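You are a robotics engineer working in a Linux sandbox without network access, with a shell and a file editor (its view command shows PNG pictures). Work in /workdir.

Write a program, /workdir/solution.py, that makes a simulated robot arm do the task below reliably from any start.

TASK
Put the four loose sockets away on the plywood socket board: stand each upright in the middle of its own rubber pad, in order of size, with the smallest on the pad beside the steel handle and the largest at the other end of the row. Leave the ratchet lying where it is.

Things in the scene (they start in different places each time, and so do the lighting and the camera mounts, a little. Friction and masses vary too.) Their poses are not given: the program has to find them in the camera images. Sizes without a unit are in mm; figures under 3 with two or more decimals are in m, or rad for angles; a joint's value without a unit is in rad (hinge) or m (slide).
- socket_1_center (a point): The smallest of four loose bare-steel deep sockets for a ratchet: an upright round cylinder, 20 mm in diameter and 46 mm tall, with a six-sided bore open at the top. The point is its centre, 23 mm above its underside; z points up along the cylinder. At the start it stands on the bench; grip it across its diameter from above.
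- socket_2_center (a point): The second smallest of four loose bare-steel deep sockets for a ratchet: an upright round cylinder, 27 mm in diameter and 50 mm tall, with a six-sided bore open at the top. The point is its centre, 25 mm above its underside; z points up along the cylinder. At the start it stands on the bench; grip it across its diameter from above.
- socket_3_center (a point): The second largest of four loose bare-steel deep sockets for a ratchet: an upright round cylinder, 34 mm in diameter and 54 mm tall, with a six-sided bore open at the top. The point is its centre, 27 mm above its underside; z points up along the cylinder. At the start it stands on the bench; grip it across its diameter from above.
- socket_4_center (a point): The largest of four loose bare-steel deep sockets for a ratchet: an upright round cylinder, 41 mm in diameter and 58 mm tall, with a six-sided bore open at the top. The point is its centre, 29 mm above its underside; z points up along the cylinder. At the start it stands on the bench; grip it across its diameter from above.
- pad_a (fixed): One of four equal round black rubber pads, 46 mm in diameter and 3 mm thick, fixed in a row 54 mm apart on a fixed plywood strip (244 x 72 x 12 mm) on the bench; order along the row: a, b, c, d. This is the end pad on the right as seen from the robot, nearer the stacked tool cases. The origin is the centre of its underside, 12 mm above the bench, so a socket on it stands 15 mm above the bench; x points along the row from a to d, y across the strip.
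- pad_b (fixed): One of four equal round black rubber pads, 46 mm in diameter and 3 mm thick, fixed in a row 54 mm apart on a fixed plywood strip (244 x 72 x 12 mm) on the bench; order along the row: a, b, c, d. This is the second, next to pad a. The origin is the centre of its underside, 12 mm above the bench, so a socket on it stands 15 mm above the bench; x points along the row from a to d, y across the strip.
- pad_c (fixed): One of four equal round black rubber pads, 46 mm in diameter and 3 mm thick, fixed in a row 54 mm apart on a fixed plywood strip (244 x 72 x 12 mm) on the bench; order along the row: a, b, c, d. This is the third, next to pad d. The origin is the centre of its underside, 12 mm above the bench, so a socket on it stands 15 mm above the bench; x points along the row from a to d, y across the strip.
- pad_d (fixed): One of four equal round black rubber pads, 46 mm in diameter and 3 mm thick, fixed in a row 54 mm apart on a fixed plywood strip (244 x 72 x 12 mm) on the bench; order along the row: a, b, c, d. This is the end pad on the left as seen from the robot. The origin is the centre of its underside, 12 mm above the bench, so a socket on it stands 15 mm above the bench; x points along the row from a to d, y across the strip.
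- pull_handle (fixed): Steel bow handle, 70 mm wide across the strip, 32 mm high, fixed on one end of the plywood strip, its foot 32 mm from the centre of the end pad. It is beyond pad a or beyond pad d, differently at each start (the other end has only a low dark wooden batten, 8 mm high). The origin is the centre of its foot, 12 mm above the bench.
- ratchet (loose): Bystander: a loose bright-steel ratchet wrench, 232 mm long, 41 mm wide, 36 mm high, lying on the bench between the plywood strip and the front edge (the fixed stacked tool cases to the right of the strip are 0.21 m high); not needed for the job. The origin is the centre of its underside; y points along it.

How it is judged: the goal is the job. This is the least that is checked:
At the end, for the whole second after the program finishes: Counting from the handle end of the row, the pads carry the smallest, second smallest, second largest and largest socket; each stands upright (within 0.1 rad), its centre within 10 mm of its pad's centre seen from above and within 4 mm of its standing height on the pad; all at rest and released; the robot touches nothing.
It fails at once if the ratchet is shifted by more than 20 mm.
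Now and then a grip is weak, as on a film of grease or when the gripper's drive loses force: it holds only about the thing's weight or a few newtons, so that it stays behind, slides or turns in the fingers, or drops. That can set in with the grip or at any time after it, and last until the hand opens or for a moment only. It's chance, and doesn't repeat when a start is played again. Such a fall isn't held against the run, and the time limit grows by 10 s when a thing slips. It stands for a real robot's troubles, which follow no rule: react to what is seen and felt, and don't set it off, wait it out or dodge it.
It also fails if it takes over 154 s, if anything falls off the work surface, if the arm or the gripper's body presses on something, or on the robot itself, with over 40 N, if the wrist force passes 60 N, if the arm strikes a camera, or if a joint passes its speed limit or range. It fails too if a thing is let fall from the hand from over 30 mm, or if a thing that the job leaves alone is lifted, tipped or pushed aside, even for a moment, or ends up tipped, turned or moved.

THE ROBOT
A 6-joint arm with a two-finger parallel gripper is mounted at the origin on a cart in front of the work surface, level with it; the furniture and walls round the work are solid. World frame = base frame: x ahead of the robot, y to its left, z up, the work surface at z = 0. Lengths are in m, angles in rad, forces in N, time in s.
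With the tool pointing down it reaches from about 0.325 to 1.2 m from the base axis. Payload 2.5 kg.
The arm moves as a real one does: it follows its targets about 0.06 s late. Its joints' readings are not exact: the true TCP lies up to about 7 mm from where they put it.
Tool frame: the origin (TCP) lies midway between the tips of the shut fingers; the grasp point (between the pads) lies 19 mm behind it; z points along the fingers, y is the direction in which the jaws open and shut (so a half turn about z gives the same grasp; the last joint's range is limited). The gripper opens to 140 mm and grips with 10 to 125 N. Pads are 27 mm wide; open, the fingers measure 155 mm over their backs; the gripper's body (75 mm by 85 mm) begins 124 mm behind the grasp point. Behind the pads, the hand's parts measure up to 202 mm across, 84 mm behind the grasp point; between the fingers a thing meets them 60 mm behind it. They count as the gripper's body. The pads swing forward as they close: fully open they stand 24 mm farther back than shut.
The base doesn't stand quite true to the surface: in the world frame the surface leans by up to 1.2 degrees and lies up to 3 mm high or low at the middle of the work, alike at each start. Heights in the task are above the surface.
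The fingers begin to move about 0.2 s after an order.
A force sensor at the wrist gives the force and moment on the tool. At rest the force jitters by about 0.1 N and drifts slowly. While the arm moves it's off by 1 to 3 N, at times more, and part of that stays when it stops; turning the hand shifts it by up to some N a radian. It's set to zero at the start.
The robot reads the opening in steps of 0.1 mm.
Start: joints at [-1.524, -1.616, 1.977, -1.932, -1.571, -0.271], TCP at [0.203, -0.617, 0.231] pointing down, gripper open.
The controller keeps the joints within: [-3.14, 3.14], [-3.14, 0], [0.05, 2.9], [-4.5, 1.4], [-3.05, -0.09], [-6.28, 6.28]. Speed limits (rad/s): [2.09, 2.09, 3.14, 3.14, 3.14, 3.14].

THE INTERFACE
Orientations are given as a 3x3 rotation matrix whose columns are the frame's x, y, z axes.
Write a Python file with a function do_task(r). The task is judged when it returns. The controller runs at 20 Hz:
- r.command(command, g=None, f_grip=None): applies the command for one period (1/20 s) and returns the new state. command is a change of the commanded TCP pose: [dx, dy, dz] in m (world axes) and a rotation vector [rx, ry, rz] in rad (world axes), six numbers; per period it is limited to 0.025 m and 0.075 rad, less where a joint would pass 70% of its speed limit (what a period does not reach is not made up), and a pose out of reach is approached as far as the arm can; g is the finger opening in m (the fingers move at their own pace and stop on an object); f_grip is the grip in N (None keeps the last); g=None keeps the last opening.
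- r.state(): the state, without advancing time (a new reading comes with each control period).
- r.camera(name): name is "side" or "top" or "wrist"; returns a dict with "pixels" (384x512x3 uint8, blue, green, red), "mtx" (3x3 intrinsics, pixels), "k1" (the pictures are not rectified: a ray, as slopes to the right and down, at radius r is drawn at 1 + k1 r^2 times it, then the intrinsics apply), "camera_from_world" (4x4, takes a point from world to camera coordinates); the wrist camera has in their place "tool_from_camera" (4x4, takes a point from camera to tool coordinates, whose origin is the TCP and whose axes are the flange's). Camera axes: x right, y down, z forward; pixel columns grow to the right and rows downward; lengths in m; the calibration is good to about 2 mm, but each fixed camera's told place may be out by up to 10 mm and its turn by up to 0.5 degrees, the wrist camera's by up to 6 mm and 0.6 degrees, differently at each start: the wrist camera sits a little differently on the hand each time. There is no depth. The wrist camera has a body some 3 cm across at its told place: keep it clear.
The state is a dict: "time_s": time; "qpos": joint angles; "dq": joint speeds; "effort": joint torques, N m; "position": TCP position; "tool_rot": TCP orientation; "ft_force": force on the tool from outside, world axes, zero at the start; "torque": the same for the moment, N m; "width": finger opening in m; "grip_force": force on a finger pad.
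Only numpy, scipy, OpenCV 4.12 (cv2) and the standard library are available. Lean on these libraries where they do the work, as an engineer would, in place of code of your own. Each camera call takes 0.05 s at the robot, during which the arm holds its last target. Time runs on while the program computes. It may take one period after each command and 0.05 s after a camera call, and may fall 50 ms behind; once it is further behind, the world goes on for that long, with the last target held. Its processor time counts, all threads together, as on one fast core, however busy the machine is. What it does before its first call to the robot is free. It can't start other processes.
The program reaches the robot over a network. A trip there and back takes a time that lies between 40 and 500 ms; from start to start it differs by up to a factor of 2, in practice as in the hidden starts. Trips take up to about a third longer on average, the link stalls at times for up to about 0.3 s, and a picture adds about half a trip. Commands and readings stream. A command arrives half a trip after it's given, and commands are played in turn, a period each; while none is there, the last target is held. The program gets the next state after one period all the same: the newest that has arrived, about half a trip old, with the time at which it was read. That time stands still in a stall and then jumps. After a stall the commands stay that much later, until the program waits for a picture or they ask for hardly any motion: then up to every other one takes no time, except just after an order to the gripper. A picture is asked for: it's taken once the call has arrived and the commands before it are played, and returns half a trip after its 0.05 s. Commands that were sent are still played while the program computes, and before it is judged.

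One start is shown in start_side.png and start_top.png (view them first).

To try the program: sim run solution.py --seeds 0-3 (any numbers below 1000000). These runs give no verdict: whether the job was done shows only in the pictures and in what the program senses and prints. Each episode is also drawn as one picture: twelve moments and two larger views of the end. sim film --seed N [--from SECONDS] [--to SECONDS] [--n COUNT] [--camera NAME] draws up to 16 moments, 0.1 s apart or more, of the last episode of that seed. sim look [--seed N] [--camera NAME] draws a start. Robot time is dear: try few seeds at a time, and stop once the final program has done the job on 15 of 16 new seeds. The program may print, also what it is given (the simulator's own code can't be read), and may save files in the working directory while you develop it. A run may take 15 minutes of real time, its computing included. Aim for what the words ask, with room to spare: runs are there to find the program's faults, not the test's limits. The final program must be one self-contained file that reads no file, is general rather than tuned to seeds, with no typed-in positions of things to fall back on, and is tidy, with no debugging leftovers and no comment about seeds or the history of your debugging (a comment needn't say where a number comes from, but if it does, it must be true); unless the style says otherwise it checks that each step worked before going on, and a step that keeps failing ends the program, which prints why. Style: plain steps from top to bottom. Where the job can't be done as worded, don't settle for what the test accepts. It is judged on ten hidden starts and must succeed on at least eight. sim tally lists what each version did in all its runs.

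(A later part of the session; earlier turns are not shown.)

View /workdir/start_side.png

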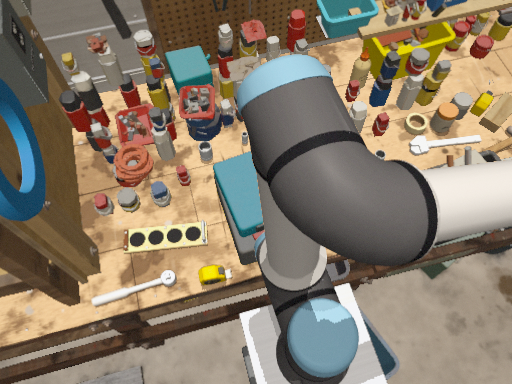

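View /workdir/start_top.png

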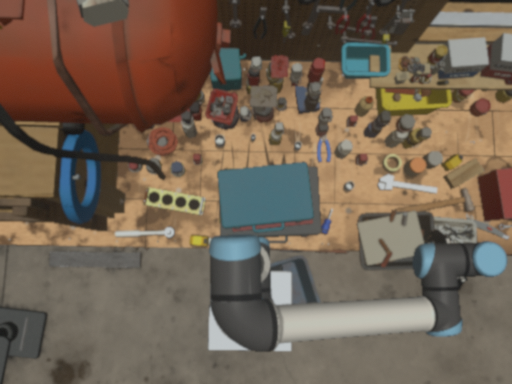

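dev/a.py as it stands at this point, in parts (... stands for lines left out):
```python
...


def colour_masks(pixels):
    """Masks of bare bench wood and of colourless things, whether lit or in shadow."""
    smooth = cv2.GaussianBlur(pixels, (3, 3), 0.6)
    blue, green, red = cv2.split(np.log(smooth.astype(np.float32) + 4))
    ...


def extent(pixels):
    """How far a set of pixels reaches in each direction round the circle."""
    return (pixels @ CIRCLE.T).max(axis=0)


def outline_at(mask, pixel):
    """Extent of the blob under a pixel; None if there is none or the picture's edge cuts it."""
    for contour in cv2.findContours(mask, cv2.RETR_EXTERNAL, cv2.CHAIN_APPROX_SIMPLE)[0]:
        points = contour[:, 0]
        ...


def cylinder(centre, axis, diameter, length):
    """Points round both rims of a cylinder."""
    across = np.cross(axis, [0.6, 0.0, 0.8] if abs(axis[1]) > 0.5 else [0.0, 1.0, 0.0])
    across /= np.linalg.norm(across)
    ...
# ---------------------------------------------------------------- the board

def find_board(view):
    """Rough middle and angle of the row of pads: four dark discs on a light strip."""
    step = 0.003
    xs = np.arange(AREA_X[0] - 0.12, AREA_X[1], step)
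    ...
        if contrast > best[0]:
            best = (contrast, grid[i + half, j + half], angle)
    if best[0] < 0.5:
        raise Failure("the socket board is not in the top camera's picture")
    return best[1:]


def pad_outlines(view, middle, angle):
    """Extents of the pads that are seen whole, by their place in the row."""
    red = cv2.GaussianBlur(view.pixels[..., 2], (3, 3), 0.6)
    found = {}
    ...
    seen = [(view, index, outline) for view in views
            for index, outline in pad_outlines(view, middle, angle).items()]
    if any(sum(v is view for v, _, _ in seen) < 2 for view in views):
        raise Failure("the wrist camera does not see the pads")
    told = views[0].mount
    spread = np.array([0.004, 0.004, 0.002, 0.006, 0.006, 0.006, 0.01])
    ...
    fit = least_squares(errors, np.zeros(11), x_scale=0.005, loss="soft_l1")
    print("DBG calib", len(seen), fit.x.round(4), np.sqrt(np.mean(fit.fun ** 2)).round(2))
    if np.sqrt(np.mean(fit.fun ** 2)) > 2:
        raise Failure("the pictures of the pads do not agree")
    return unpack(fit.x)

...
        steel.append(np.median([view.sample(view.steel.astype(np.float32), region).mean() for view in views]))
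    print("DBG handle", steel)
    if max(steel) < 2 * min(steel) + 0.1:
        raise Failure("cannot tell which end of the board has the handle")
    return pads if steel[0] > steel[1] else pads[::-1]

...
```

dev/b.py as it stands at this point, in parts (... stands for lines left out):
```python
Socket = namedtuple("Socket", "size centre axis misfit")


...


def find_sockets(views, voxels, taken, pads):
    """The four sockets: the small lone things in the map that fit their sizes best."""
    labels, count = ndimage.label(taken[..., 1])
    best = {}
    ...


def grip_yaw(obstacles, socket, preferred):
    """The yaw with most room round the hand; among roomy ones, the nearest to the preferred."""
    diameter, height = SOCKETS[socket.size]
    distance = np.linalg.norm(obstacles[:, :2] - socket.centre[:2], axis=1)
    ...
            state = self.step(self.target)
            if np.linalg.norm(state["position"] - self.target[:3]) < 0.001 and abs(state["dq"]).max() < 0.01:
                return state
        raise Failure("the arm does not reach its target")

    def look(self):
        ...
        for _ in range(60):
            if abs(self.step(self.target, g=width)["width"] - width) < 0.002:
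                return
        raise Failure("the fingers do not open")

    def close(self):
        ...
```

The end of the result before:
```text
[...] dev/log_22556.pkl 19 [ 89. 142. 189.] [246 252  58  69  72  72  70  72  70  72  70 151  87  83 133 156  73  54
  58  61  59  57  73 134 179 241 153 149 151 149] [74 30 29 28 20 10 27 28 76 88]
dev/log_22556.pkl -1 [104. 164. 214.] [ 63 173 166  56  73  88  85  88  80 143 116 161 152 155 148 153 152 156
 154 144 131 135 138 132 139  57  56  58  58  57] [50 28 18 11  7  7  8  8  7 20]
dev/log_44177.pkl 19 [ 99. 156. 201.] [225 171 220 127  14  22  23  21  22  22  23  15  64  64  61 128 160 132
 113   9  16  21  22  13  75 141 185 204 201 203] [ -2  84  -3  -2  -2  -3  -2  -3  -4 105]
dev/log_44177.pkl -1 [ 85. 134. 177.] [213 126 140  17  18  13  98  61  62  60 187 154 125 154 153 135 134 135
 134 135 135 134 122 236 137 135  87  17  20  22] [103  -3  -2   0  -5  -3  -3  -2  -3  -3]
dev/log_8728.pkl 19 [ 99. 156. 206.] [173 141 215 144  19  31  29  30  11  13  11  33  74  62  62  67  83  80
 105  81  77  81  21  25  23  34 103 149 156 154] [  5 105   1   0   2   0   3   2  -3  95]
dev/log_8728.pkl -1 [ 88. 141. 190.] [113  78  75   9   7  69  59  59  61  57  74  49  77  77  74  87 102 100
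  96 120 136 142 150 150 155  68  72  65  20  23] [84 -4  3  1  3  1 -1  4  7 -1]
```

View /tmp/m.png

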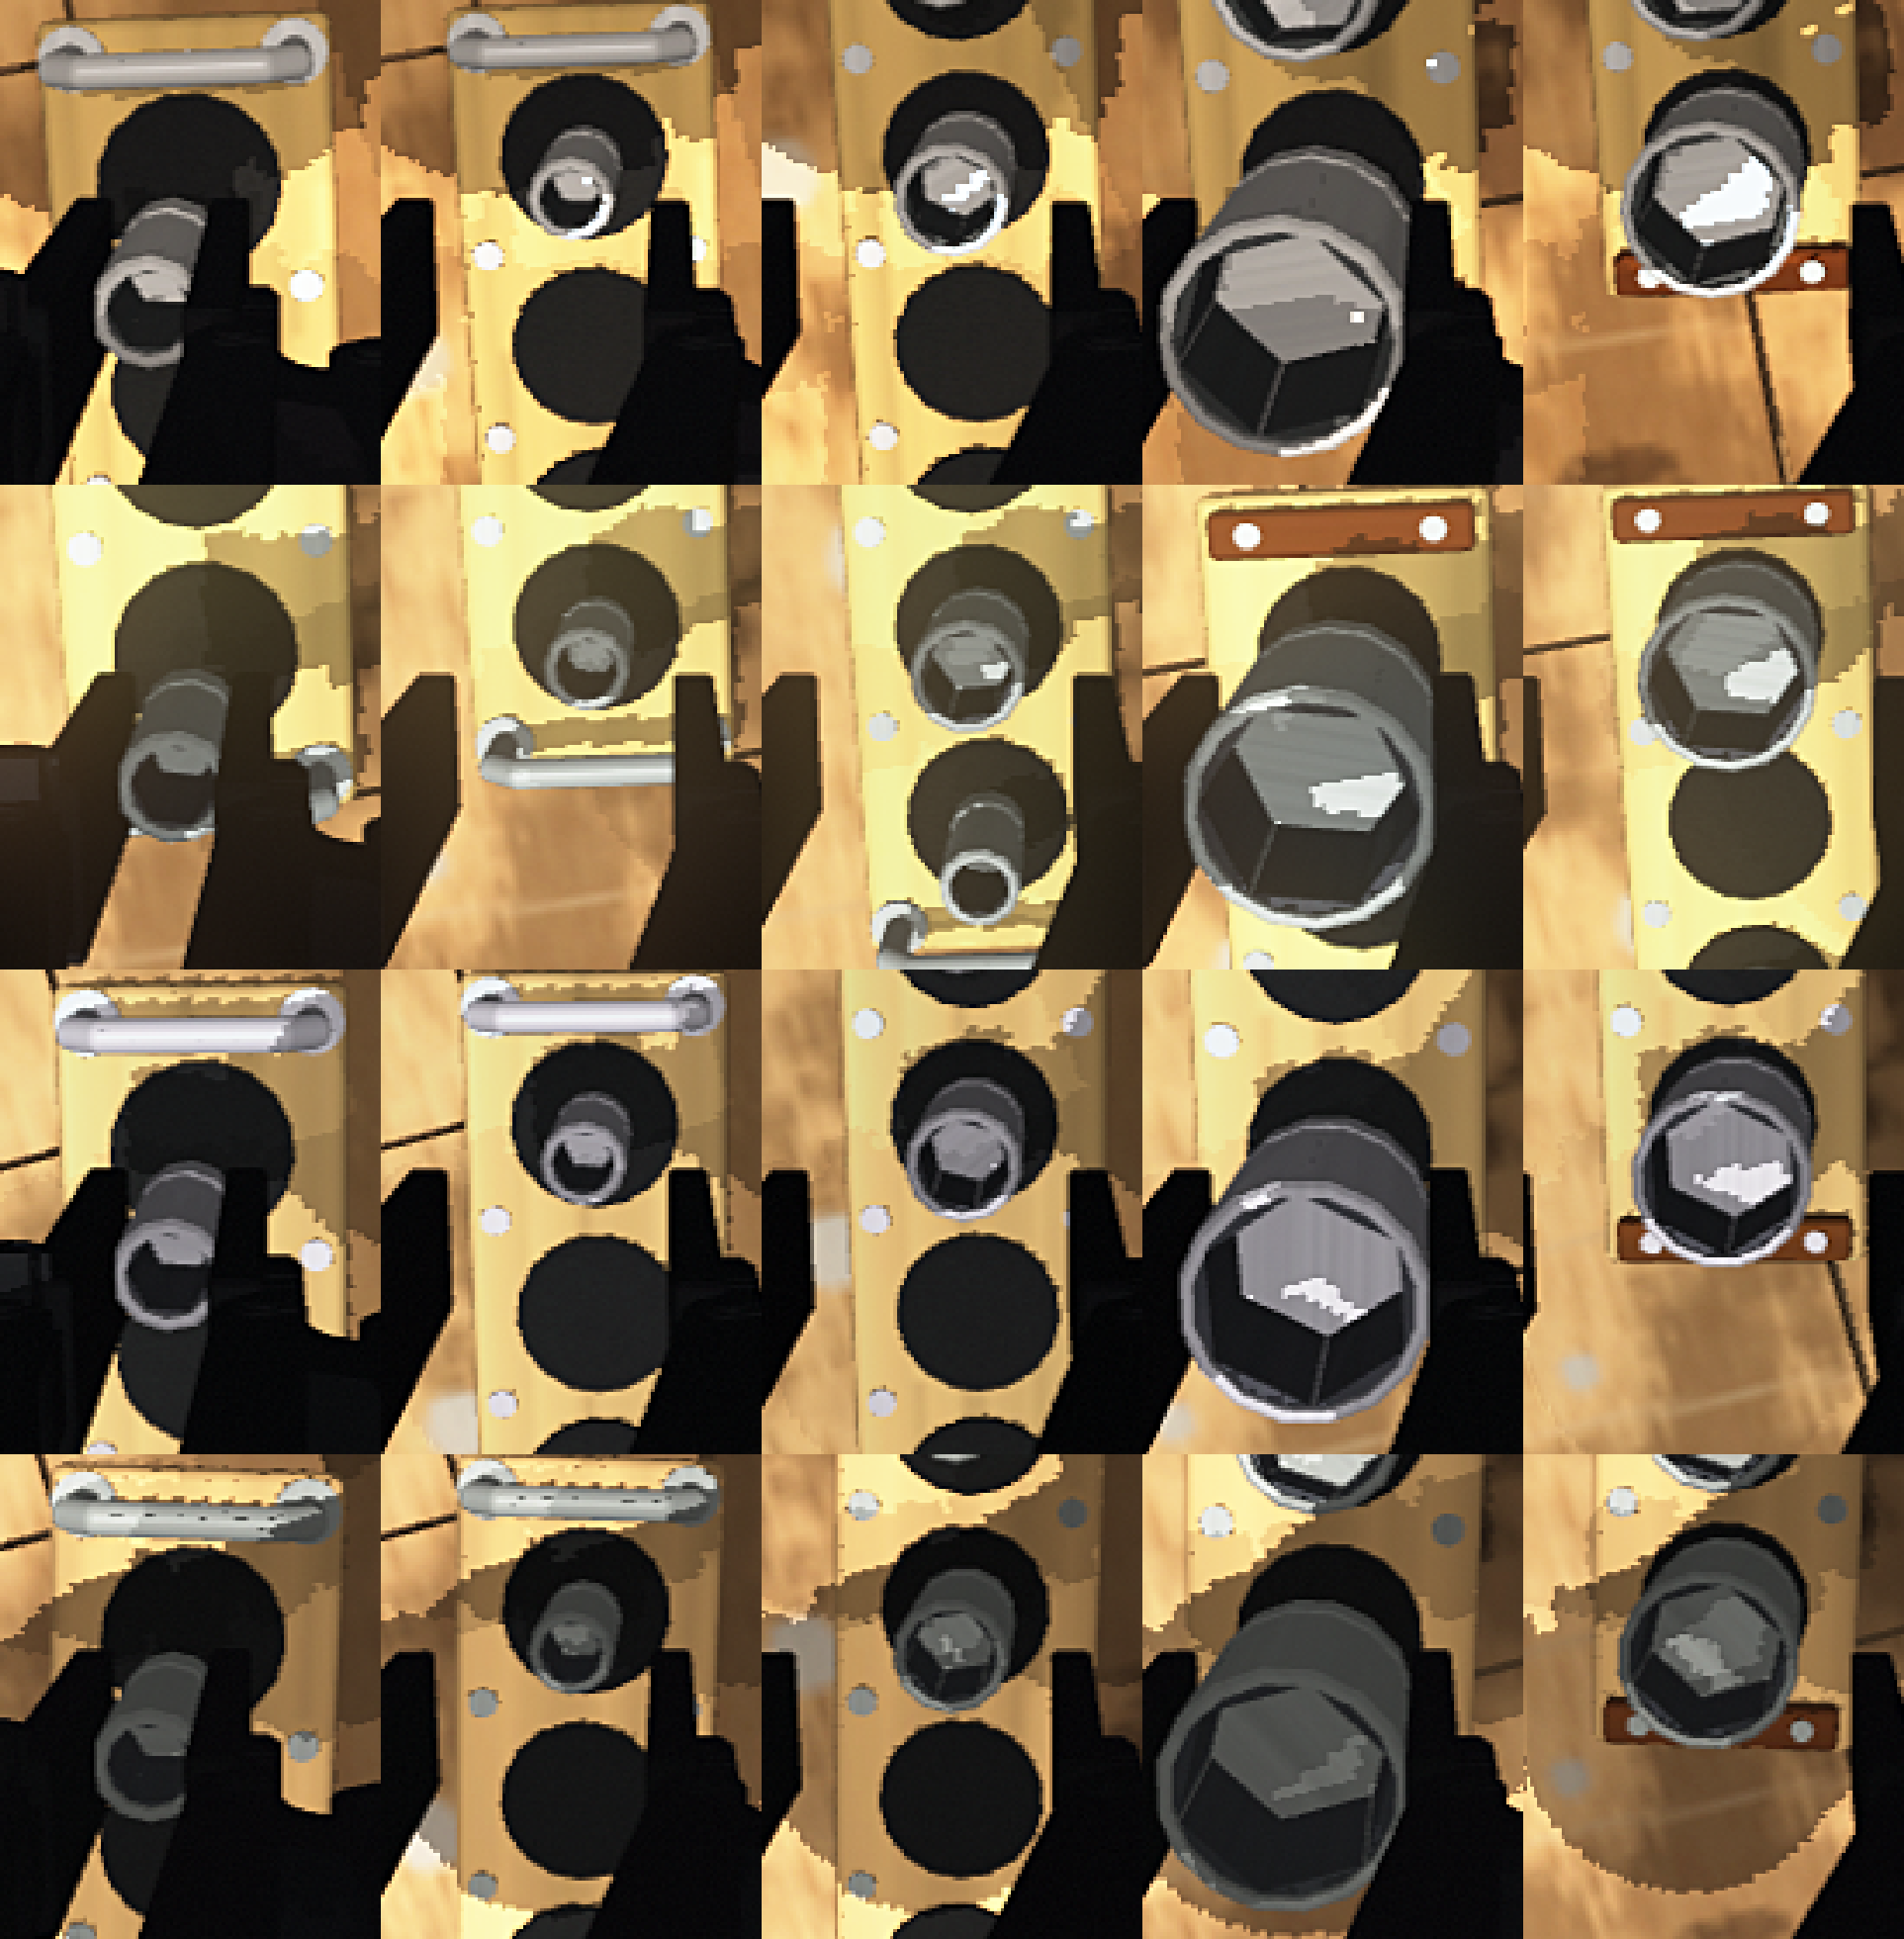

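```bash
cd /workdir; cat > solution.py <<'E'
"""Stand four sockets on the pads of the socket board, the smallest beside the handle.

The top camera finds the board roughly. A sweep with the wrist camera maps the clutter and finds
the sockets, and close pictures of the pads correct that camera's mount. Each socket is then
picked, set down by feel and checked by sight. One that slips is looked for again; if it has
fallen over, it is first stood up on the lid of the tool cases, where the hand can lie level.
"""
from collections import deque, namedtuple

import cv2
import numpy as np
from scipy import ndimage
from scipy.optimize import least_squares
from scipy.spatial.transform import Rotation

cv2.setNumThreads(1)

# Sizes of the things (m).
SOCKETS = [(0.020, 0.046), (0.027, 0.050), (0.034, 0.054), (0.041, 0.058)]  # diameter, height
PAD_DIAMETER, PAD_THICKNESS, PAD_TOP = 0.046, 0.003, 0.015
PAD_OFFSETS = 0.054 * np.array([-1.5, -0.5, 0.5, 1.5])
HANDLE_OFFSET = PAD_OFFSETS[-1] + 0.032
LID_HEIGHT = 0.21

# The part of the bench that is searched, the grid of its map, and the sweep that covers it.
AREA_X, AREA_Y = (0.28, 0.82), (-0.52, 0.52)
CELL, LAYER, MAP_TOP = 0.005, 0.01, 0.26
SWEEP = [(0.48, -0.44), (0.52, -0.29), (0.64, -0.36), (0.75, -0.27), (0.65, -0.19), (0.50, -0.14),
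         (0.50, -0.02), (0.65, -0.04), (0.75, -0.12), (0.75, 0.02), (0.65, 0.09), (0.75, 0.15),
         (0.60, 0.18)]
SWEEP_HEIGHT, SWEEP_YAW = 0.30, -np.pi

# Handling.
TRAVEL_HEIGHT = 0.28    # of the fingertips, clear of the cases and the cans
LOOK_HEIGHT = 0.10      # of the fingertips above a socket's underside, for a close look
TIP_HEIGHT = 0.016      # of the fingertips above a held socket's underside
JAW_PLAY, FULLY_OPEN = 0.020, 0.14
GRIP_FORCE = 10         # light, so that a socket pressed down slides before the wrist is overloaded
PAD_TOLERANCE = 0.004
MAX_MISFIT = 1.5        # pixels between a socket's outline and its model's
MIN_EDGE = 0.55         # share of a socket's outline that must show as an edge
ATTEMPTS = 5

UP = np.array([0.0, 0.0, 1.0])
ANGLES = np.linspace(0, 2 * np.pi, 32, endpoint=False)
CIRCLE = np.c_[np.cos(ANGLES), np.sin(ANGLES)]


class Failure(Exception):
    """A step cannot be done; the program ends."""


class Miss(Exception):
    """A step did not work and is worth another try. Carries where the socket was last known."""

    def __init__(self, reason, place):
        super().__init__(reason)
        self.place = np.array(place)


# ---------------------------------------------------------------- geometry

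def pose(rotation, position):
    matrix = np.eye(4)
    matrix[:3, :3], matrix[:3, 3] = rotation, position
    return matrix


def heading(angle):
    return np.array([np.cos(angle), np.sin(angle), 0.0])


def at_height(point, height):
    return np.append(point[:2], height)


def apart(points, point):
    """Distance seen from above."""
    return np.linalg.norm(points[..., :2] - point[:2], axis=-1)


def orientation(yaw, lean=0.0):
    """Fingers down with the tool's x axis at a yaw, then leant so that they point to the left."""
    down = np.c_[heading(yaw), heading(yaw - np.pi / 2), -UP]
    return Rotation.from_rotvec([lean, 0, 0]).as_matrix() @ down


def cylinder(centre, axis, diameter, length):
    """Points round both rims of a cylinder."""
    across = np.cross(axis, [1.0, 0.0, 0.0] if abs(axis[2]) > 0.7 else UP)
    across /= np.linalg.norm(across)
    rim = centre + diameter / 2 * CIRCLE @ np.array([across, np.cross(axis, across)])
    return np.vstack([rim - axis * length / 2, rim + axis * length / 2])


def plan_grid(height, step, border=0.0):
    """A level grid of points over the searched area."""
    xs, ys = (np.arange(low - border, high + border, step) for low, high in (AREA_X, AREA_Y))
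    return np.stack(np.meshgrid(xs, ys, [height], indexing="ij"), -1)[:, :, 0]


class Socket(namedtuple("Socket", "size centre axis")):
    """One of the sockets (0 is the smallest) in a pose."""

    @classmethod
    def standing(cls, size, base):
        return cls(size, base + SOCKETS[size][1] / 2 * UP, UP)

    diameter = property(lambda self: SOCKETS[self.size][0])
    height = property(lambda self: SOCKETS[self.size][1])
    upright = property(lambda self: abs(self.axis[2]) > 0.9)
    rims = property(lambda self: cylinder(self.centre, self.axis, self.diameter, self.height))
    base = property(lambda self: at_height(self.centre, self.rims[:, 2].min()))


# ---------------------------------------------------------------- pictures

class View:
    """A picture and its camera's pose: the carrier's (the tool, or the world) times the mount."""

    def __init__(self, shot, carrier, mount, target=None):
        self.pixels, self.mtx, self.k1 = shot["pixels"], shot["mtx"], shot["k1"]
        self.carrier, self.mount, self.target = carrier, mount, target
        self.smooth = cv2.GaussianBlur(self.pixels, (3, 3), 0.6).astype(np.float32)
        blue, green, red = cv2.split(self.smooth)
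        # Bright for bare steel; dark for rubber, the fingers and anything coloured.
        self.grey = np.maximum(2 * cv2.min(cv2.min(blue, green), red) - cv2.max(cv2.max(blue, green), red), 0)
        self.wood, self.steel = colour_masks(self.smooth)

    @property
    def camera(self):
        return self.carrier @ self.mount

    def project(self, points):
        camera, mtx = self.camera.astype(points.dtype), self.mtx.astype(points.dtype)
        local = (points - camera[:3, 3]) @ camera[:3, :3]
        slopes = local[..., :2] / np.maximum(local[..., 2:], 1e-3)
        radius2 = np.minimum(slopes[..., :1] ** 2 + slopes[..., 1:] ** 2, 2.0)
        return slopes * (1 + self.k1 * radius2) * mtx.diagonal()[:2] + mtx[:2, 2]

    def on_plane(self, pixel, height):
        slopes = cv2.undistortPoints(np.array([[pixel]], float), self.mtx, np.array([self.k1, 0, 0, 0]))
        ray, origin = self.camera[:3, :3] @ np.append(slopes, 1), self.camera[:3, 3]
        return origin + ray * (height - origin[2]) / ray[2]

    def sample(self, image, points):
        return sample(image, self.project(points))


def sample(image, pixels):
    """An image's values at a 2-D array of pixels; zero outside it."""
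    return cv2.remap(image.astype(np.float32), pixels.astype(np.float32), None, cv2.INTER_LINEAR)


def colour_masks(image):
    """Masks of bare bench wood and of colourless things, whether lit or in shadow."""
    blue, green, red = cv2.split(np.log(image + 4))
    warmth, tint = red - blue, green - (red + blue) / 2
    woodlike = (warmth > 0.4) & (warmth < 1.1) & (abs(tint) < 0.15) & (image[..., 2] > 80)
    wood_warmth, wood_tint = 0.7, 0.08
    if woodlike.mean() > 0.05:
        wood_warmth, wood_tint = np.median(warmth[woodlike]), np.median(tint[woodlike])
    wood = (abs(warmth / wood_warmth - 1.1) < 0.4) & (abs(tint - wood_tint) < 0.09) & (image[..., 2] > 70)
    overexposed = (image[..., 2] > 248) & (green - blue > 0.16) & (warmth < wood_warmth)
    steel = (abs(warmth) < 0.6 * wood_warmth) & (abs(tint) < 0.12) & (image[..., 1] > 30) & ~overexposed
    return cv2.erode((wood | overexposed).astype(np.uint8), np.ones((3, 3))), solid(steel)


def solid(mask):
    """A mask with its holes filled and its specks removed."""
    mask = mask.astype(np.uint8)
    cv2.drawContours(mask, blobs(mask), -1, 1, cv2.FILLED)
    return cv2.morphologyEx(mask, cv2.MORPH_OPEN, np.ones((3, 3)))


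def blobs(mask):
    return cv2.findContours(mask, cv2.RETR_EXTERNAL, cv2.CHAIN_APPROX_SIMPLE)[0]


def extent(pixels):
    """How far a set of pixels reaches in each direction round the circle."""
    return (pixels @ CIRCLE.T).max(axis=0)


def outline_at(mask, pixel):
    """Extent of the blob under a pixel; None if there is none or the picture's edge cuts it."""
    for contour in blobs(mask):
        if cv2.pointPolygonTest(contour, tuple(map(float, pixel)), False) > 0:
            points = contour[:, 0]
            whole = points.min() > 0 and np.all(points.max(axis=0) < np.array(mask.shape[::-1]) - 1)
            return extent(points) + 0.25 if whole else None
    return None


# ---------------------------------------------------------------- the board and the cases

def find_board(view):
    """Rough middle and angle of the row of pads: four dark discs on a light strip."""
    step, half = 0.003, 38
    grid = plan_grid(PAD_TOP, step, border=half * step)
    plan = view.sample(view.pixels[..., 2], grid)
    patch = np.stack(np.mgrid[-half:half + 1, -half:half + 1], -1) * step
    best = (-1.0, None, None)
    for angle in np.radians(np.arange(0, 180, 5)):
        along, across = patch @ heading(angle)[:2], patch @ heading(angle + np.pi / 2)[:2]
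        strip = (abs(along) < 0.108) & (abs(across) < 0.034)
        light = np.hypot(abs(along[..., None] - PAD_OFFSETS).min(-1), across) > PAD_DIAMETER / 2
        template = np.where(strip, light - light[strip].mean(), 0).astype(np.float32)
        j, i = cv2.minMaxLoc(cv2.matchTemplate(plan, template, cv2.TM_CCORR))[3]
        match = np.corrcoef(plan[i:i + len(patch), j:j + len(patch)][strip], template[strip])[0, 1]
        if match > best[0]:
            best = (match, grid[i + half, j + half], angle)
    if best[0] < 0.5:
        raise Failure("the socket board is not in the top camera's picture")
    return best[1:]


def find_ledge(view):
    """A place on the blue-green lid of the cases, close to its right-hand edge."""
    grid = plan_grid(LID_HEIGHT, CELL)
    blue, green, red = cv2.split(view.sample(view.smooth, grid))
    inside = ndimage.distance_transform_edt(np.pad(np.minimum(blue, green) > 1.2 * red, 1))[1:-1, 1:-1] * CELL
    if inside.max() < 0.06:
        raise Failure("the lid of the tool cases is not in the top camera's picture")
    row = np.argmax((inside > 0.05).sum(axis=1) + inside.max(axis=1) / CELL)
    return grid[row, np.argmax(inside[row] > 0.05)]


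def pad_outlines(view, middle, angle):
    """Extents of the pads that are seen whole, by their place in the row."""
    red, found = view.smooth[..., 2], {}
    for index, offset in enumerate(PAD_OFFSETS):
        centre = middle + offset * heading(angle)
        disc = view.project(cylinder(centre, UP, PAD_DIAMETER, PAD_THICKNESS))
        pixel = view.project(centre)
        rubber = np.median(sample(red, pixel + 5 * CIRCLE[None]))
        dark = cv2.morphologyEx((red < rubber + 28).astype(np.uint8), cv2.MORPH_OPEN, np.ones((7, 7)))
        outline = outline_at(dark, pixel)
        if outline is not None:
            excess = outline - extent(disc)
            if abs(excess + np.roll(excess, len(CIRCLE) // 2)).max() < 0.12 * np.ptp(disc[:, 0]):
                found[index] = outline
    return found


def calibrate(views, middle, angle):
    """Fit the wrist camera's true mount and the centres of the pads' tops to pictures of them."""
    seen = [(view, index, outline) for view in views
            for index, outline in pad_outlines(view, middle, angle).items()]
    if len(seen) < 8 or len({view for view, _, _ in seen}) < 3:
        raise Failure("the wrist camera does not see the pads")
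    told = views[0].mount
    spread = np.array([0.004, 0.004, 0.002, 0.006, 0.006, 0.006, 0.01])  # shift, turn, board's slope

    def unpack(p):
        mount = pose(Rotation.from_rotvec(p[3:6]).as_matrix() @ told[:3, :3], told[:3, 3] + p[:3])
        return mount, middle + p[7:10] + np.outer(PAD_OFFSETS, heading(angle + p[10]) + p[6] * UP)

    def errors(p):
        mount, pads = unpack(p)
        rows = [0.5 * p[:7] / spread]
        for view, index, outline in seen:
            view.mount = mount
            disc = cylinder(pads[index] - UP * PAD_THICKNESS / 2, UP, PAD_DIAMETER, PAD_THICKNESS)
            rows.append((outline - extent(view.project(disc))) @ CIRCLE * 2 / len(CIRCLE))
        return np.concatenate(rows)

    fit = least_squares(errors, np.zeros(11), x_scale=0.005, loss="soft_l1")
    if np.sqrt(np.mean(fit.fun ** 2)) > MAX_MISFIT:
        raise Failure("the pictures of the pads do not agree")
    return unpack(fit.x)


def from_handle(views, pads):
    """The pads in order from the handle: its end of the strip shows steel, the other end wood."""
    along = (pads[3] - pads[0]) / np.linalg.norm(pads[3] - pads[0])
    bar = (np.outer(np.linspace(-0.02, 0.02, 21), np.cross(UP, along))
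           + np.linspace(-0.006, 0.006, 7)[:, None, None] * along + 0.025 * UP)
    steel = [np.median([view.sample(view.steel, pads.mean(axis=0) + side * HANDLE_OFFSET * along + bar).mean()
                        for view in views]) for side in (-1, 1)]
    if max(steel) < 2 * min(steel) + 0.1:
        raise Failure("cannot tell which end of the board has the handle")
    return pads if steel[0] > steel[1] else pads[::-1]


# ---------------------------------------------------------------- clutter and sockets

def carve(views):
    """Voxel centres, and which may be taken: those through which no view sees bare bench."""
    voxels = np.stack([plan_grid(z, CELL) for z in np.arange(LAYER, MAP_TOP, LAYER)], 2).astype(np.float32)
    points = voxels.reshape(-1, 3)
    left = np.arange(len(points))
    for view in views:
        column, row = view.project(points[left]).T
        left = left[ndimage.map_coordinates(view.wood, [row, column], order=0) == 0]
    taken = np.zeros(voxels.shape[:3], bool)
    taken.flat[left] = True
    # Whatever is real rests on the layer below, give or take an overhang.
    for layer in range(1, taken.shape[2]):
        taken[..., layer] &= ndimage.binary_dilation(taken[..., layer - 1], np.ones((3, 3)))
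    return voxels, taken


def fit_socket(views, guess):
    """Fit a socket, upright or lying as guessed, to steel blobs in several views: (misfit, socket)."""
    def moved(p):
        turn = np.zeros(3) if guess.upright else p[3] * UP + p[4] * np.cross(guess.axis, UP)
        return Socket(guess.size, guess.centre + p[:3], Rotation.from_rotvec(turn).apply(guess.axis))

    def errors(socket):
        rims = socket.rims
        return np.array([outline - extent(view.project(rims)) for view, outline in seen])

    seen = [(view, outline_at(view.steel, view.project(guess.centre))) for view in views]
    seen = [(view, outline) for view, outline in seen if outline is not None]
    seen = [pair for pair, error in zip(seen, errors(guess)) if abs(error).max() < 18]
    if len(seen) < 2:
        return np.inf, guess
    count = 3 if guess.upright else 5
    stiffness, scale = np.array([[0, 0, 500, 0.1, 10], [0.002, 0.002, 0.002, 0.1, 0.1]])[:, :count]
    fit = least_squares(lambda p: np.append(errors(moved(p)), p * stiffness), np.zeros(count),
                        x_scale=scale, loss="soft_l1", max_nfev=15)
    misfit = np.median(np.sqrt(np.mean(errors(moved(fit.x)) ** 2, axis=1)))
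    return (misfit if abs(fit.x[2]) < 0.02 else np.inf), moved(fit.x)


def best_fit(views, guesses):
    """The guess that fits best, refined, with its misfit; None for the socket if none fits."""
    fits = [(MAX_MISFIT, None)] + [fit_socket(views, guess) for guess in guesses]
    return min(fits, key=lambda fit: fit[0])


def find_sockets(views, voxels, taken, pads):
    """The four sockets: the small lone things in the map that fit their sizes best."""
    labels, count = ndimage.label(taken[..., 2])
    best = [(MAX_MISFIT, None)] * len(SOCKETS)
    for label in range(1, count + 1):
        cells = voxels[..., 2, :][labels == label]
        place = at_height(cells.mean(axis=0), 0.0)
        if 3 <= len(cells) <= 100 and apart(pads, place).min() > 0.04:
            misfit, socket = best_fit(views, [Socket.standing(size, place) for size in range(len(SOCKETS))])
            if socket and misfit < best[socket.size][0]:
                best[socket.size] = misfit, socket
    for size, (_, socket) in enumerate(best):
        if socket is None:
            raise Failure(f"socket {size + 1} is not to be seen on the bench")
    return [socket for _, socket in best]


def keep_new_steel(view, earlier):
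    """Leave in a view's steel mask only what an earlier picture from the same pose lacks."""
    gain = np.median((view.smooth[::4, ::4] + 10) / (earlier.smooth[::4, ::4] + 10), axis=(0, 1))
    changed = abs(view.smooth - gain * earlier.smooth).max(axis=2) > 22
    changed = cv2.morphologyEx(changed.astype(np.uint8), cv2.MORPH_CLOSE, np.ones((3, 3)))
    view.steel = solid(view.steel & cv2.dilate(solid(changed), np.ones((3, 3))))


def guesses_in(view, size):
    """Poses in which a socket on the bench or on the lid could make a view's steel blobs."""
    diameter, height = SOCKETS[size]
    for contour in blobs(view.steel):
        pixel = cv2.minAreaRect(contour)[0]
        for level in (0.005, LID_HEIGHT):
            centre = view.on_plane(pixel, level + diameter / 2)
            area = cv2.contourArea(contour) * ((view.camera[2, 3] - centre[2]) / view.mtx[0, 0]) ** 2
            if 0.5 * diameter ** 2 < area < 2.5 * diameter * height:
                yield Socket(size, view.on_plane(pixel, level + height / 2), UP)
                for angle in np.radians([0, 60, 120]):
                    yield Socket(size, centre, heading(angle))


def match_edge(view, socket, reach):
    """Shift a socket's outline by up to `reach` pixels onto a steel edge: (share of edge, socket)."""
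    hull = cv2.convexHull(view.project(socket.rims).astype(np.float32))[:, 0]
    hull = np.vstack([hull, hull[:1]])
    along = np.append(0, np.cumsum(np.linalg.norm(np.diff(hull, axis=0), axis=1)))
    outline = np.transpose([np.interp(np.linspace(0, along[-1], 64, endpoint=False), along, c) for c in hull.T])
    tangent = np.roll(outline, -1, axis=0) - np.roll(outline, 1, axis=0)
    outward = 1.3 * tangent[:, ::-1] * [1, -1] / np.linalg.norm(tangent, axis=1, keepdims=True)
    shifts = np.mgrid[-reach:reach + 0.1:0.5, -reach:reach + 0.1:0.5].reshape(2, -1).T
    inner, outer = (sample(view.grey, shifts[:, None] + outline + side * outward) for side in (-1, 1))
    scores = np.clip((inner - outer) / 25, 0, 1).mean(axis=1)
    peak = (scores > scores.max() - 0.03) & (apart(shifts, shifts[scores.argmax()]) < 3)
    centre = view.on_plane(view.project(socket.centre) + shifts[peak].mean(axis=0), socket.centre[2])
    return scores.max(), socket._replace(centre=centre)


def locate(view, socket):
    """A socket's exact place from one close picture; None if it is not about where expected."""
    edge, socket = match_edge(view, socket, reach=16)
    return socket if edge > MIN_EDGE else None


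def bore_is_up(view, socket):
    """Whether an upright socket's top shows the dark wall of the bore just inside its rim."""
    ring = np.c_[CIRCLE, np.zeros(len(CIRCLE))] * socket.diameter / 2
    top = socket.centre + socket.height / 2 * UP
    rim, inside = view.sample(view.smooth[..., 0], top + np.array([0.9 * ring, 0.65 * ring]))
    return np.percentile(inside / (rim + 1), 20) < 0.7


def on_pad(view, size, pad):
    """Whether a socket stands in the middle of a pad, bore up."""
    socket = locate(view, Socket.standing(size, pad))
    return bool(socket) and apart(socket.centre, pad) < PAD_TOLERANCE and bore_is_up(view, socket)


def slide_in_hand(view, size):
    """How far a socket held upright has slid out of the fingers; its height if that is unclear."""
    base = view.carrier[:3, 3] - TIP_HEIGHT * UP
    slides = np.arange(0, SOCKETS[size][1] - TIP_HEIGHT, 0.003)
    edges = [match_edge(view, Socket.standing(size, base - slide * UP), reach=1.5)[0] for slide in slides]
    return slides[np.argmax(edges)] if max(edges) > 0.45 else slides[-1]


def grip_yaw(obstacles, socket, tcp, preferred):
    """The yaw with most room round the hand; among roomy ones, the nearest to the preferred."""
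    turns = np.radians(np.arange(-180, 180, 10))
    if not socket.upright:
        ends = np.arctan2(socket.axis[1], socket.axis[0]) + np.radians([-15, 0, 15, 165, 180, 195])
        turns = (ends - preferred + np.pi) % (2 * np.pi) - np.pi
    if socket.base[2] > LID_HEIGHT / 2:
        return preferred + turns[np.argmin(abs(turns))]
    near = obstacles[apart(obstacles, tcp) < 0.13]
    jaw = (socket.diameter + JAW_PLAY) / 2
    # The hand as boxes open to the rear: centre x, y, half size x, y, start behind the TCP.
    parts = [(0, 0, 0.014, jaw + 0.014, 0.0), (0, 0, 0.020, jaw + 0.034, 0.055),
             (0, 0, 0.020, 0.066, 0.100), (0, 0, 0.038, 0.043, 0.140), (0.066, 0.021, 0.020, 0.020, 0.205)]
    options = []
    for turn in turns:
        local = (near - tcp) @ orientation(preferred + turn)
        gaps = [np.c_[abs(local[:, :2] - part[:2]) - part[2:4], local[:, 2] + part[4]] for part in parts]
        distance = np.min([np.linalg.norm(np.maximum(gap, 0), axis=1) for gap in gaps], axis=0)
        # The map overstates heights, so its low points count most.
        crowding = np.exp(-distance / 0.006 - near[:, 2] / 0.1).sum()
        if np.sum((distance == 0) & (near[:, 2] < 0.10)) < 8:
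            options.append((crowding + 0.1 * abs(turn), preferred + turn))
    if not options:
        raise Failure(f"no room for the hand round socket {socket.size + 1}")
    return min(options)[1]


# ---------------------------------------------------------------- the arm

class Arm:
    """Streams moves to a target (x, y, z, yaw, lean) and watches what the fingers hold."""

    def __init__(self, robot):
        self.robot, self.mount, self.holding = robot, None, False
        state = robot.state()
        self.sent = state["position"], state["tool_rot"]
        self.target = np.r_[state["position"], np.arctan2(*state["tool_rot"][1::-1, 0]), 0.0]

    position = property(lambda self: self.target[:3])
    yaw = property(lambda self: self.target[3])

    def step(self, change=0.0, **grip):
        self.target = self.target + change
        rotation = orientation(*self.target[3:])
        turn = Rotation.from_matrix(rotation @ self.sent[1].T).as_rotvec()
        command, self.sent = np.append(self.position - self.sent[0], turn), (self.position, rotation)
        return self.robot.command(command, **grip)

    def lost(self):
        return self.holding and self.robot.state()["width"] < SOCKETS[0][0] / 2

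    def check_hold(self, place):
        if self.lost():
            self.holding = False
            raise Miss("it slipped out of the fingers", place)

    def move(self, *waypoints, speed=0.4):
        """Run through (position, yaw[, lean]) waypoints with soft corners; stop if the load drops."""
        here, steps = self.target, []
        for position, *angles in waypoints:
            change = np.r_[position, angles, 0.0][:5] - here
            seconds = max(np.linalg.norm(change[:3]) / speed, np.hypot(change[3] / 1.2, change[4] / 0.8))
            count = int(seconds * 20) + 1
            steps += [change / count] * count
            here = here + change
        weights = np.hanning(10)[1:-1] / np.hanning(10).sum()
        recent = deque([np.zeros(5)] * len(weights), len(weights))
        while steps or np.any(list(recent)[1:]):
            if not self.lost():
                place = self.robot.state()["position"]
            recent.append(steps.pop(0) if steps else np.zeros(5))
            self.step(weights @ recent)
            if self.lost():
                steps = []
        self.check_hold(place)

    def travel(self, position, yaw):
        """Go up, across above the clutter, and down."""
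        if apart(position, self.position) < 0.02 and abs(yaw - self.yaw) < 0.2:
            return self.move((position, yaw))
        self.move((at_height(self.position, max(self.position[2], TRAVEL_HEIGHT)), self.yaw),
                  (at_height(position, max(position[2], TRAVEL_HEIGHT)), yaw), (position, yaw))

    def look(self):
        """A wrist picture, taken with the arm at rest on its target."""
        for _ in range(4):
            self.step()
            self.step()
            shot, state = self.robot.camera("wrist"), self.robot.state()
            if abs(state["dq"]).max() > 0.02:
                continue
            turn = Rotation.from_matrix(state["tool_rot"] @ self.sent[1].T).magnitude()
            if np.linalg.norm(state["position"] - self.position) < 0.002 and turn < 0.01:
                mount = shot["tool_from_camera"] if self.mount is None else self.mount
                return View(shot, pose(state["tool_rot"], state["position"]), mount, self.target)
            self.sent = state["position"], state["tool_rot"]
        raise Failure("the arm does not reach its target")

    def open(self, width, wait=True):
        self.holding = False
        for _ in range(60):
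            if abs(self.step(g=width)["width"] - width) < 0.002 or not wait:
                return
        raise Failure("the fingers do not open")

    def grip(self, socket):
        """Shut the fingers and check that they stop at the socket's diameter."""
        start, widths = self.robot.state()["width"], {}
        for _ in range(60):
            state = self.step(g=0.0, f_grip=GRIP_FORCE)
            widths[state["time_s"]] = state["width"]
            if state["width"] < start - 0.004 and np.ptp(list(widths.values())[-4:]) < 0.0005:
                break
        # The pads give a little, so a held socket reads about 2 mm thinner than it is.
        if abs(state["width"] + 0.002 - socket.diameter) > 0.003:
            self.open(socket.diameter + JAW_PLAY)
            raise Miss(f"the fingers stopped at {1000 * state['width']:.0f} mm", socket.centre)
        self.holding = True

    def touch_down(self, lowest):
        """Lower the hand until it meets support; the target never runs far ahead of the readings."""
        self.look()
        rest = self.robot.state()["ft_force"][2]
        for _ in range(500):
            state = self.robot.state()
            if state["ft_force"][2] - rest > 4 or state["position"][2] < lowest:
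                return
            self.check_hold(self.position)
            lead = state["position"][2] - self.position[2]
            self.step([0, 0, -np.clip(0.001 - lead, 0, 0.0003), 0, 0])
        raise Failure("the hand does not get down")


# ---------------------------------------------------------------- steps

Scene = namedtuple("Scene", "top survey clutter pads pad_yaw sockets")


def survey_scene(arm):
    """Find the board, the sockets and the clutter, and correct the wrist camera's mount."""
    shot = arm.robot.camera("top")
    top = View(shot, np.eye(4), np.linalg.inv(shot["camera_from_world"]))
    middle, angle = find_board(top)
    pad_yaw = angle - np.pi  # jaws across the strip, the camera to the right

    sweep, close = [], []
    arm.move((at_height(arm.position, SWEEP_HEIGHT), arm.yaw))
    for place in SWEEP:
        arm.move((at_height(place, SWEEP_HEIGHT), SWEEP_YAW))
        sweep.append(arm.look())
    for turn, back, height in [(-90, 0.04, 0.24), (-90, 0.04, 0.12), (0, 0.02, 0.14), (90, 0.04, 0.12)]:
        yaw = pad_yaw + np.radians(turn)
        arm.move((at_height(middle - back * heading(yaw), height), yaw))
        close.append(arm.look())

    arm.mount, pads = calibrate(close, middle, angle)
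    for view in sweep + close:
        view.mount = arm.mount
    pads = from_handle(close, pads)
    voxels, taken = carve(sweep + close)
    sockets = find_sockets(sweep, voxels, taken, pads)

    clutter = voxels[taken]
    for socket in sockets:
        clutter = clutter[apart(clutter, socket.centre) > socket.diameter / 2 + 0.012]
    for pad in pads:
        clutter = clutter[apart(clutter, pad) > 0.048]
    return Scene(top, sweep + close, clutter, pads, pad_yaw, sockets)


def search(arm, scene, size, place):
    """Find a socket again by retaking the survey's pictures, the nearest to a place first."""
    if arm.target[4] != 0:
        arm.move((at_height(arm.position, LID_HEIGHT + 0.12), *arm.target[3:]))
        arm.move((arm.position, arm.yaw))
    arm.move((at_height(arm.position, max(arm.position[2], SWEEP_HEIGHT)), arm.yaw))
    arm.open(FULLY_OPEN)
    views = []
    for earlier in sorted(scene.survey, key=lambda view: apart(view.camera[:3, 3], place)):
        if min(earlier.target[2], arm.position[2]) < TRAVEL_HEIGHT and apart(earlier.target, arm.position) < 0.1:
            arm.move((earlier.target[:3], earlier.target[3]))
        else:
            arm.travel(earlier.target[:3], earlier.target[3])
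        views.append(arm.look())
        keep_new_steel(views[-1], earlier)
        _, socket = best_fit(views, guesses_in(views[-1], size))
        if socket:
            return socket
    raise Failure(f"socket {size + 1} is nowhere to be seen")


def look_at(arm, scene, socket):
    """Hover over a socket, turned for the grip, and return a picture and its exact place."""
    others = [other.rims for other in scene.sockets if other.size != socket.size]
    tips = socket.base + (TIP_HEIGHT if socket.upright else 0.008) * UP
    yaw = grip_yaw(np.vstack([scene.clutter, *others]), socket, tips, scene.pad_yaw)
    arm.open(socket.diameter + JAW_PLAY, wait=False)
    arm.travel(socket.base + LOOK_HEIGHT * UP, yaw)
    arm.open(socket.diameter + JAW_PLAY)
    view = arm.look()
    found = locate(view, socket)
    if found is None:
        raise Miss("it is not where it was", socket.centre)
    return view, found


def pick(arm, socket):
    """From above a socket, grip it across its diameter and lift it."""
    if socket.upright:
        arm.move((socket.base + TIP_HEIGHT * UP, arm.yaw), speed=0.2)
    else:
        arm.move((socket.base + 0.018 * UP, arm.yaw), speed=0.1)
        arm.touch_down(socket.base[2] - 0.012)
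        arm.move((arm.position + 0.004 * UP, arm.yaw))
    arm.grip(socket)
    arm.move((socket.base + LOOK_HEIGHT * UP, arm.yaw), speed=0.25)


def set_down(arm, size, base, yaw):
    """Carry an upright socket to a place, lower it until it stands, and let go."""
    diameter, height = SOCKETS[size]
    arm.travel(base + (height + 0.008) * UP, yaw)
    slide = slide_in_hand(arm.look(), size)
    print("DBG slide", slide)
    arm.move((base + min(TIP_HEIGHT + 0.010 + 1.3 * slide, height + 0.008) * UP, yaw), speed=0.1)
    arm.touch_down(base[2] + 0.006)
    print("DBG touch", arm.position[2] - base[2] - TIP_HEIGHT)
    arm.open(diameter + JAW_PLAY)
    arm.move((base + LOOK_HEIGHT * UP, yaw), speed=0.25)


def level_pose(socket, yaw, rise=0.0, back=0.0):
    """The level hand's pose round a standing socket's middle, or above or to the right of that."""
    return socket.centre + [0, 0.010 - back, rise], yaw, np.pi / 2


def set_down_level(arm, socket, yaw):
    """With the hand level, stand the held socket on the lid, let go and turn the fingers down."""
    arm.move(level_pose(socket, yaw, rise=0.09))
    arm.move(level_pose(socket, yaw, rise=0.018), speed=0.15)
    arm.touch_down(socket.base[2])
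    print("DBG level touch", arm.position[2] - socket.centre[2])
    arm.open(socket.diameter + 2 * JAW_PLAY)
    arm.move(level_pose(socket, yaw, rise=0.09), speed=0.2)
    arm.move((socket.base + (LOOK_HEIGHT + 0.01) * UP, yaw))


def stand_up(arm, scene, socket):
    """Pick up a lying socket and stand it on the lid, on whichever end comes down."""
    standing = Socket.standing(socket.size, find_ledge(scene.top))
    pick(arm, socket)
    yaw = np.pi * np.floor(arm.yaw / np.pi) + np.pi / 2
    arm.travel(standing.centre + 0.09 * UP, yaw)
    set_down_level(arm, standing, yaw)
    return standing


def turn_over(arm, scene, socket):
    """Turn a socket that stands on its open end the right way up, on the lid."""
    ledge = find_ledge(scene.top)
    if np.linalg.norm(socket.base - ledge) > 0.03:
        pick(arm, socket)
        set_down(arm, socket.size, ledge, -np.pi / 2)
        return Socket.standing(socket.size, ledge)
    arm.open(socket.diameter + 2 * JAW_PLAY)
    arm.move(level_pose(socket, -np.pi / 2, rise=0.09))
    arm.move(level_pose(socket, -np.pi / 2), speed=0.15)
    arm.grip(socket)
    arm.move(level_pose(socket, -np.pi / 2, rise=0.09), speed=0.2)
    set_down_level(arm, socket, np.pi / 2)
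    return socket


def put_away(arm, scene, size):
    """Bring one socket onto its pad, from whatever pose it is in or falls into."""
    pad, misses = scene.pads[size], 0
    for _ in range(3 * ATTEMPTS):
        socket = scene.sockets[size]
        print("DBG", round(arm.robot.state()["time_s"], 1), size, socket.base, socket.axis)
        try:
            view, socket = look_at(arm, scene, socket)
            if not socket.upright:
                scene.sockets[size] = stand_up(arm, scene, socket)
            elif not bore_is_up(view, socket):
                scene.sockets[size] = turn_over(arm, scene, socket)
            else:
                pick(arm, socket)
                set_down(arm, size, pad, scene.pad_yaw)
                scene.sockets[size] = Socket.standing(size, pad)
                if on_pad(arm.look(), size, pad):
                    return
                raise Miss("it does not stand in the middle of its pad", arm.position)
        except Miss as miss:
            print(f"socket {size + 1}: {miss}")
            misses += 1
            if misses == ATTEMPTS:
                break
            # If it may only have stayed behind or shifted, the next close look will show that.
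            socket = scene.sockets[size]
            if apart(miss.place, socket.centre) > 0.015 or miss.place[2] < socket.centre[2] + 0.001 or arm.target[4]:
                scene.sockets[size] = search(arm, scene, size, miss.place)
    raise Failure(f"socket {size + 1} could not be put on its pad")


def misplaced(arm, scene):
    """Look at the whole board and list the sockets that are not on their pads."""
    arm.open(FULLY_OPEN, wait=False)
    arm.move((at_height(scene.pads.mean(axis=0) + 0.02 * heading(scene.pad_yaw + np.pi), 0.15), scene.pad_yaw))
    arm.open(FULLY_OPEN)
    view = arm.look()
    return [size for size, pad in enumerate(scene.pads) if not on_pad(view, size, pad)]


def do_task(r):
    arm = Arm(r)
    try:
        scene = survey_scene(arm)
        to_do = range(len(SOCKETS))
        for _ in range(3):
            # From the left, so that no socket is carried over one that is already in place.
            for size in sorted(to_do, key=lambda size: -scene.pads[size][1]):
                put_away(arm, scene, size)
            to_do = misplaced(arm, scene)
            if not to_do:
                print("all four sockets stand on their pads")
                return
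        raise Failure("the sockets do not stay on their pads")
    except Failure as failure:
        print("stopped:", failure)
E
cat > dev/t5.py <<'E'
import sys,glob,time,pickle
sys.path.insert(0,'.')
from solution import *
import solution as S
np.set_printoptions(precision=4,suppress=True,linewidth=200)
for f in sorted(glob.glob('dev/log_*')):
    sh,tr=pickle.load(open(f,'rb'));top=sh[0][1]
    top=View(top,np.eye(4),np.linalg.inv(top['camera_from_world']));mid,ang=find_board(top);print(f,find_ledge(top))
    t=time.time();V=[View(c,pose(s['tool_rot'],s['position']),c['tool_from_camera']) for n,c,s in sh[1:]];print((time.time()-t)/len(V))
    mount,pads=calibrate(V[11:15],mid,ang)
    for v in V: v.mount=mount
    pads=from_handle(V[11:15],pads);vox,tk=carve(V[:15]);so=find_sockets(V[:11],vox,tk,pads)
    for k in range(4):
        a,b,c,d=V[15+4*k:19+4*k]
        t=time.time();e,s=match_edge(a,so[k],16);e2,s2=match_edge(d,Socket.standing(k,pads[k]),16)
        base=c.carrier[:3,3]-TIP_HEIGHT*UP
        ed=np.array([match_edge(c,Socket.standing(k,base-x*UP),1.5)[0] for x in np.arange(0,.03,.003)])
        ring = np.c_[CIRCLE, np.zeros(len(CIRCLE))] * s.diameter / 2
        bo=[np.percentile((lambda r:r[1]/(r[0]+1))(v.sample(v.smooth[...,0],x.centre+x.height/2*UP+np.array([.9*ring,.65*ring]))),20).round(2) for v,x in((a,s),(d,s2))]
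        print(k,'%.2f'%e,s.centre-so[k].centre,'%.2f'%e2,s2.base-pads[k],np.array(bo),ed.round(2),round(time.time()-t,3))
E
python3 dev/t5.py
```

```text
dev/log_12622.pkl [ 0.425 -0.165  0.21 ]
0.01680218788885301
0 1.00 [ 0.0009 -0.0014 -0.    ] 1.00 [-0.0002  0.0006 -0.    ] [0.5  0.33] [0.61 0.7  0.71 0.57 0.33 0.28 0.25 0.24 0.23 0.22] 0.043
1 1.00 [-0.0001 -0.001   0.    ] 1.00 [-0.0006  0.0002  0.    ] [0.22 0.16] [0.69 0.76 0.76 0.62 0.36 0.27 0.24 0.23 0.22 0.21] 0.036
2 0.98 [ 0.0014 -0.0008  0.    ] 0.98 [0.0002 0.0003 0.    ] [0.2  0.14] [0.73 0.8  0.8  0.44 0.34 0.3  0.26 0.24 0.23 0.22] 0.036
3 0.94 [-0.0011 -0.001  -0.    ] 0.98 [0.0001 0.0005 0.    ] [0.22 0.11] [0.62 0.86 0.92 0.68 0.46 0.39 0.35 0.32 0.32 0.32] 0.038
dev/log_22556.pkl [ 0.435 -0.155  0.21 ]
0.009220115600093719
0 1.00 [ 0.0011 -0.0002  0.    ] 1.00 [-0.0003 -0.0001 -0.    ] [0.32 0.42] [0.72 0.73 0.71 0.51 0.36 0.3  0.27 0.24 0.23 0.24] 0.031
1 1.00 [ 0.0008 -0.0014  0.    ] 1.00 [-0.0002  0.001  -0.    ] [0.37 0.31] [0.66 0.75 0.7  0.4  0.32 0.27 0.26 0.22 0.22 0.22] 0.029
2 0.99 [-0.0001 -0.0005  0.    ] 0.46 [ 0.0105 -0.0196  0.    ] [0.21 0.97] [0.08 0.09 0.07 0.07 0.06 0.06 0.06 0.07 0.07 0.07] 0.038
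3 1.00 [ 0.0007 -0.0004 -0.    ] 0.95 [-0.0007  0.0004  0.    ] [0.19 0.21] [0.82 0.92 0.93 0.58 0.45 0.36 0.31 0.3  0.28 0.28] 0.046
dev/log_44177.pkl [ 0.415 -0.165  0.21 ]
0.009981639923587922
0 1.00 [-0.0001 -0.0006  0.    ] 1.00 [-0.0007  0.0005  0.    ] [0.39 0.47] [0.64 0.73 0.74 0.73 0.47 0.33 0.27 0.23 0.22 0.21] 0.029
1 1.00 [ 0.     -0.0002 -0.    ] 1.00 [-0.0008  0.0002 -0.    ] [0.12 0.19] [0.75 0.81 0.85 0.84 0.54 0.42 0.37 0.36 0.33 0.32] 0.028
2 1.00 [ 0.0004 -0.0001 -0.    ] 0.38 [-0.0049 -0.0034  0.    ] [0.14 0.96] [0.08 0.08 0.07 0.08 0.08 0.08 0.08 0.07 0.06 0.07] 0.031
3 1.00 [ 0.0001 -0.0011  0.    ] 0.97 [-0.0004  0.0012  0.    ] [0.15 0.1 ] [0.74 0.98 0.9  0.55 0.44 0.37 0.35 0.34 0.32 0.31] 0.03
dev/log_8728.pkl [ 0.42 -0.16  0.21]
0.011294918675576486
0 1.00 [ 0.0001 -0.0018  0.    ] 1.00 [-0.0002  0.001  -0.    ] [0.55 0.49] [0.6  0.68 0.63 0.42 0.29 0.26 0.23 0.22 0.21 0.2 ] 0.048
1 1.00 [ 0.0001 -0.0013  0.    ] 1.00 [-0.0004  0.001   0.    ] [0.36 0.31] [0.59 0.73 0.71 0.49 0.32 0.27 0.22 0.21 0.21 0.2 ] 0.042
2 1.00 [ 0.0002 -0.0004  0.    ] 1.00 [-0.0006  0.0006  0.    ] [0.25 0.25] [0.7  0.78 0.82 0.6  0.42 0.35 0.3  0.28 0.25 0.23] 0.042
3 0.98 [ 0.0005 -0.0006  0.    ] 0.97 [-0.0001 -0.0001  0.    ] [0.32 0.22] [0.81 0.96 0.94 0.62 0.5  0.43 0.41 0.39 0.37 0.35] 0.039
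```

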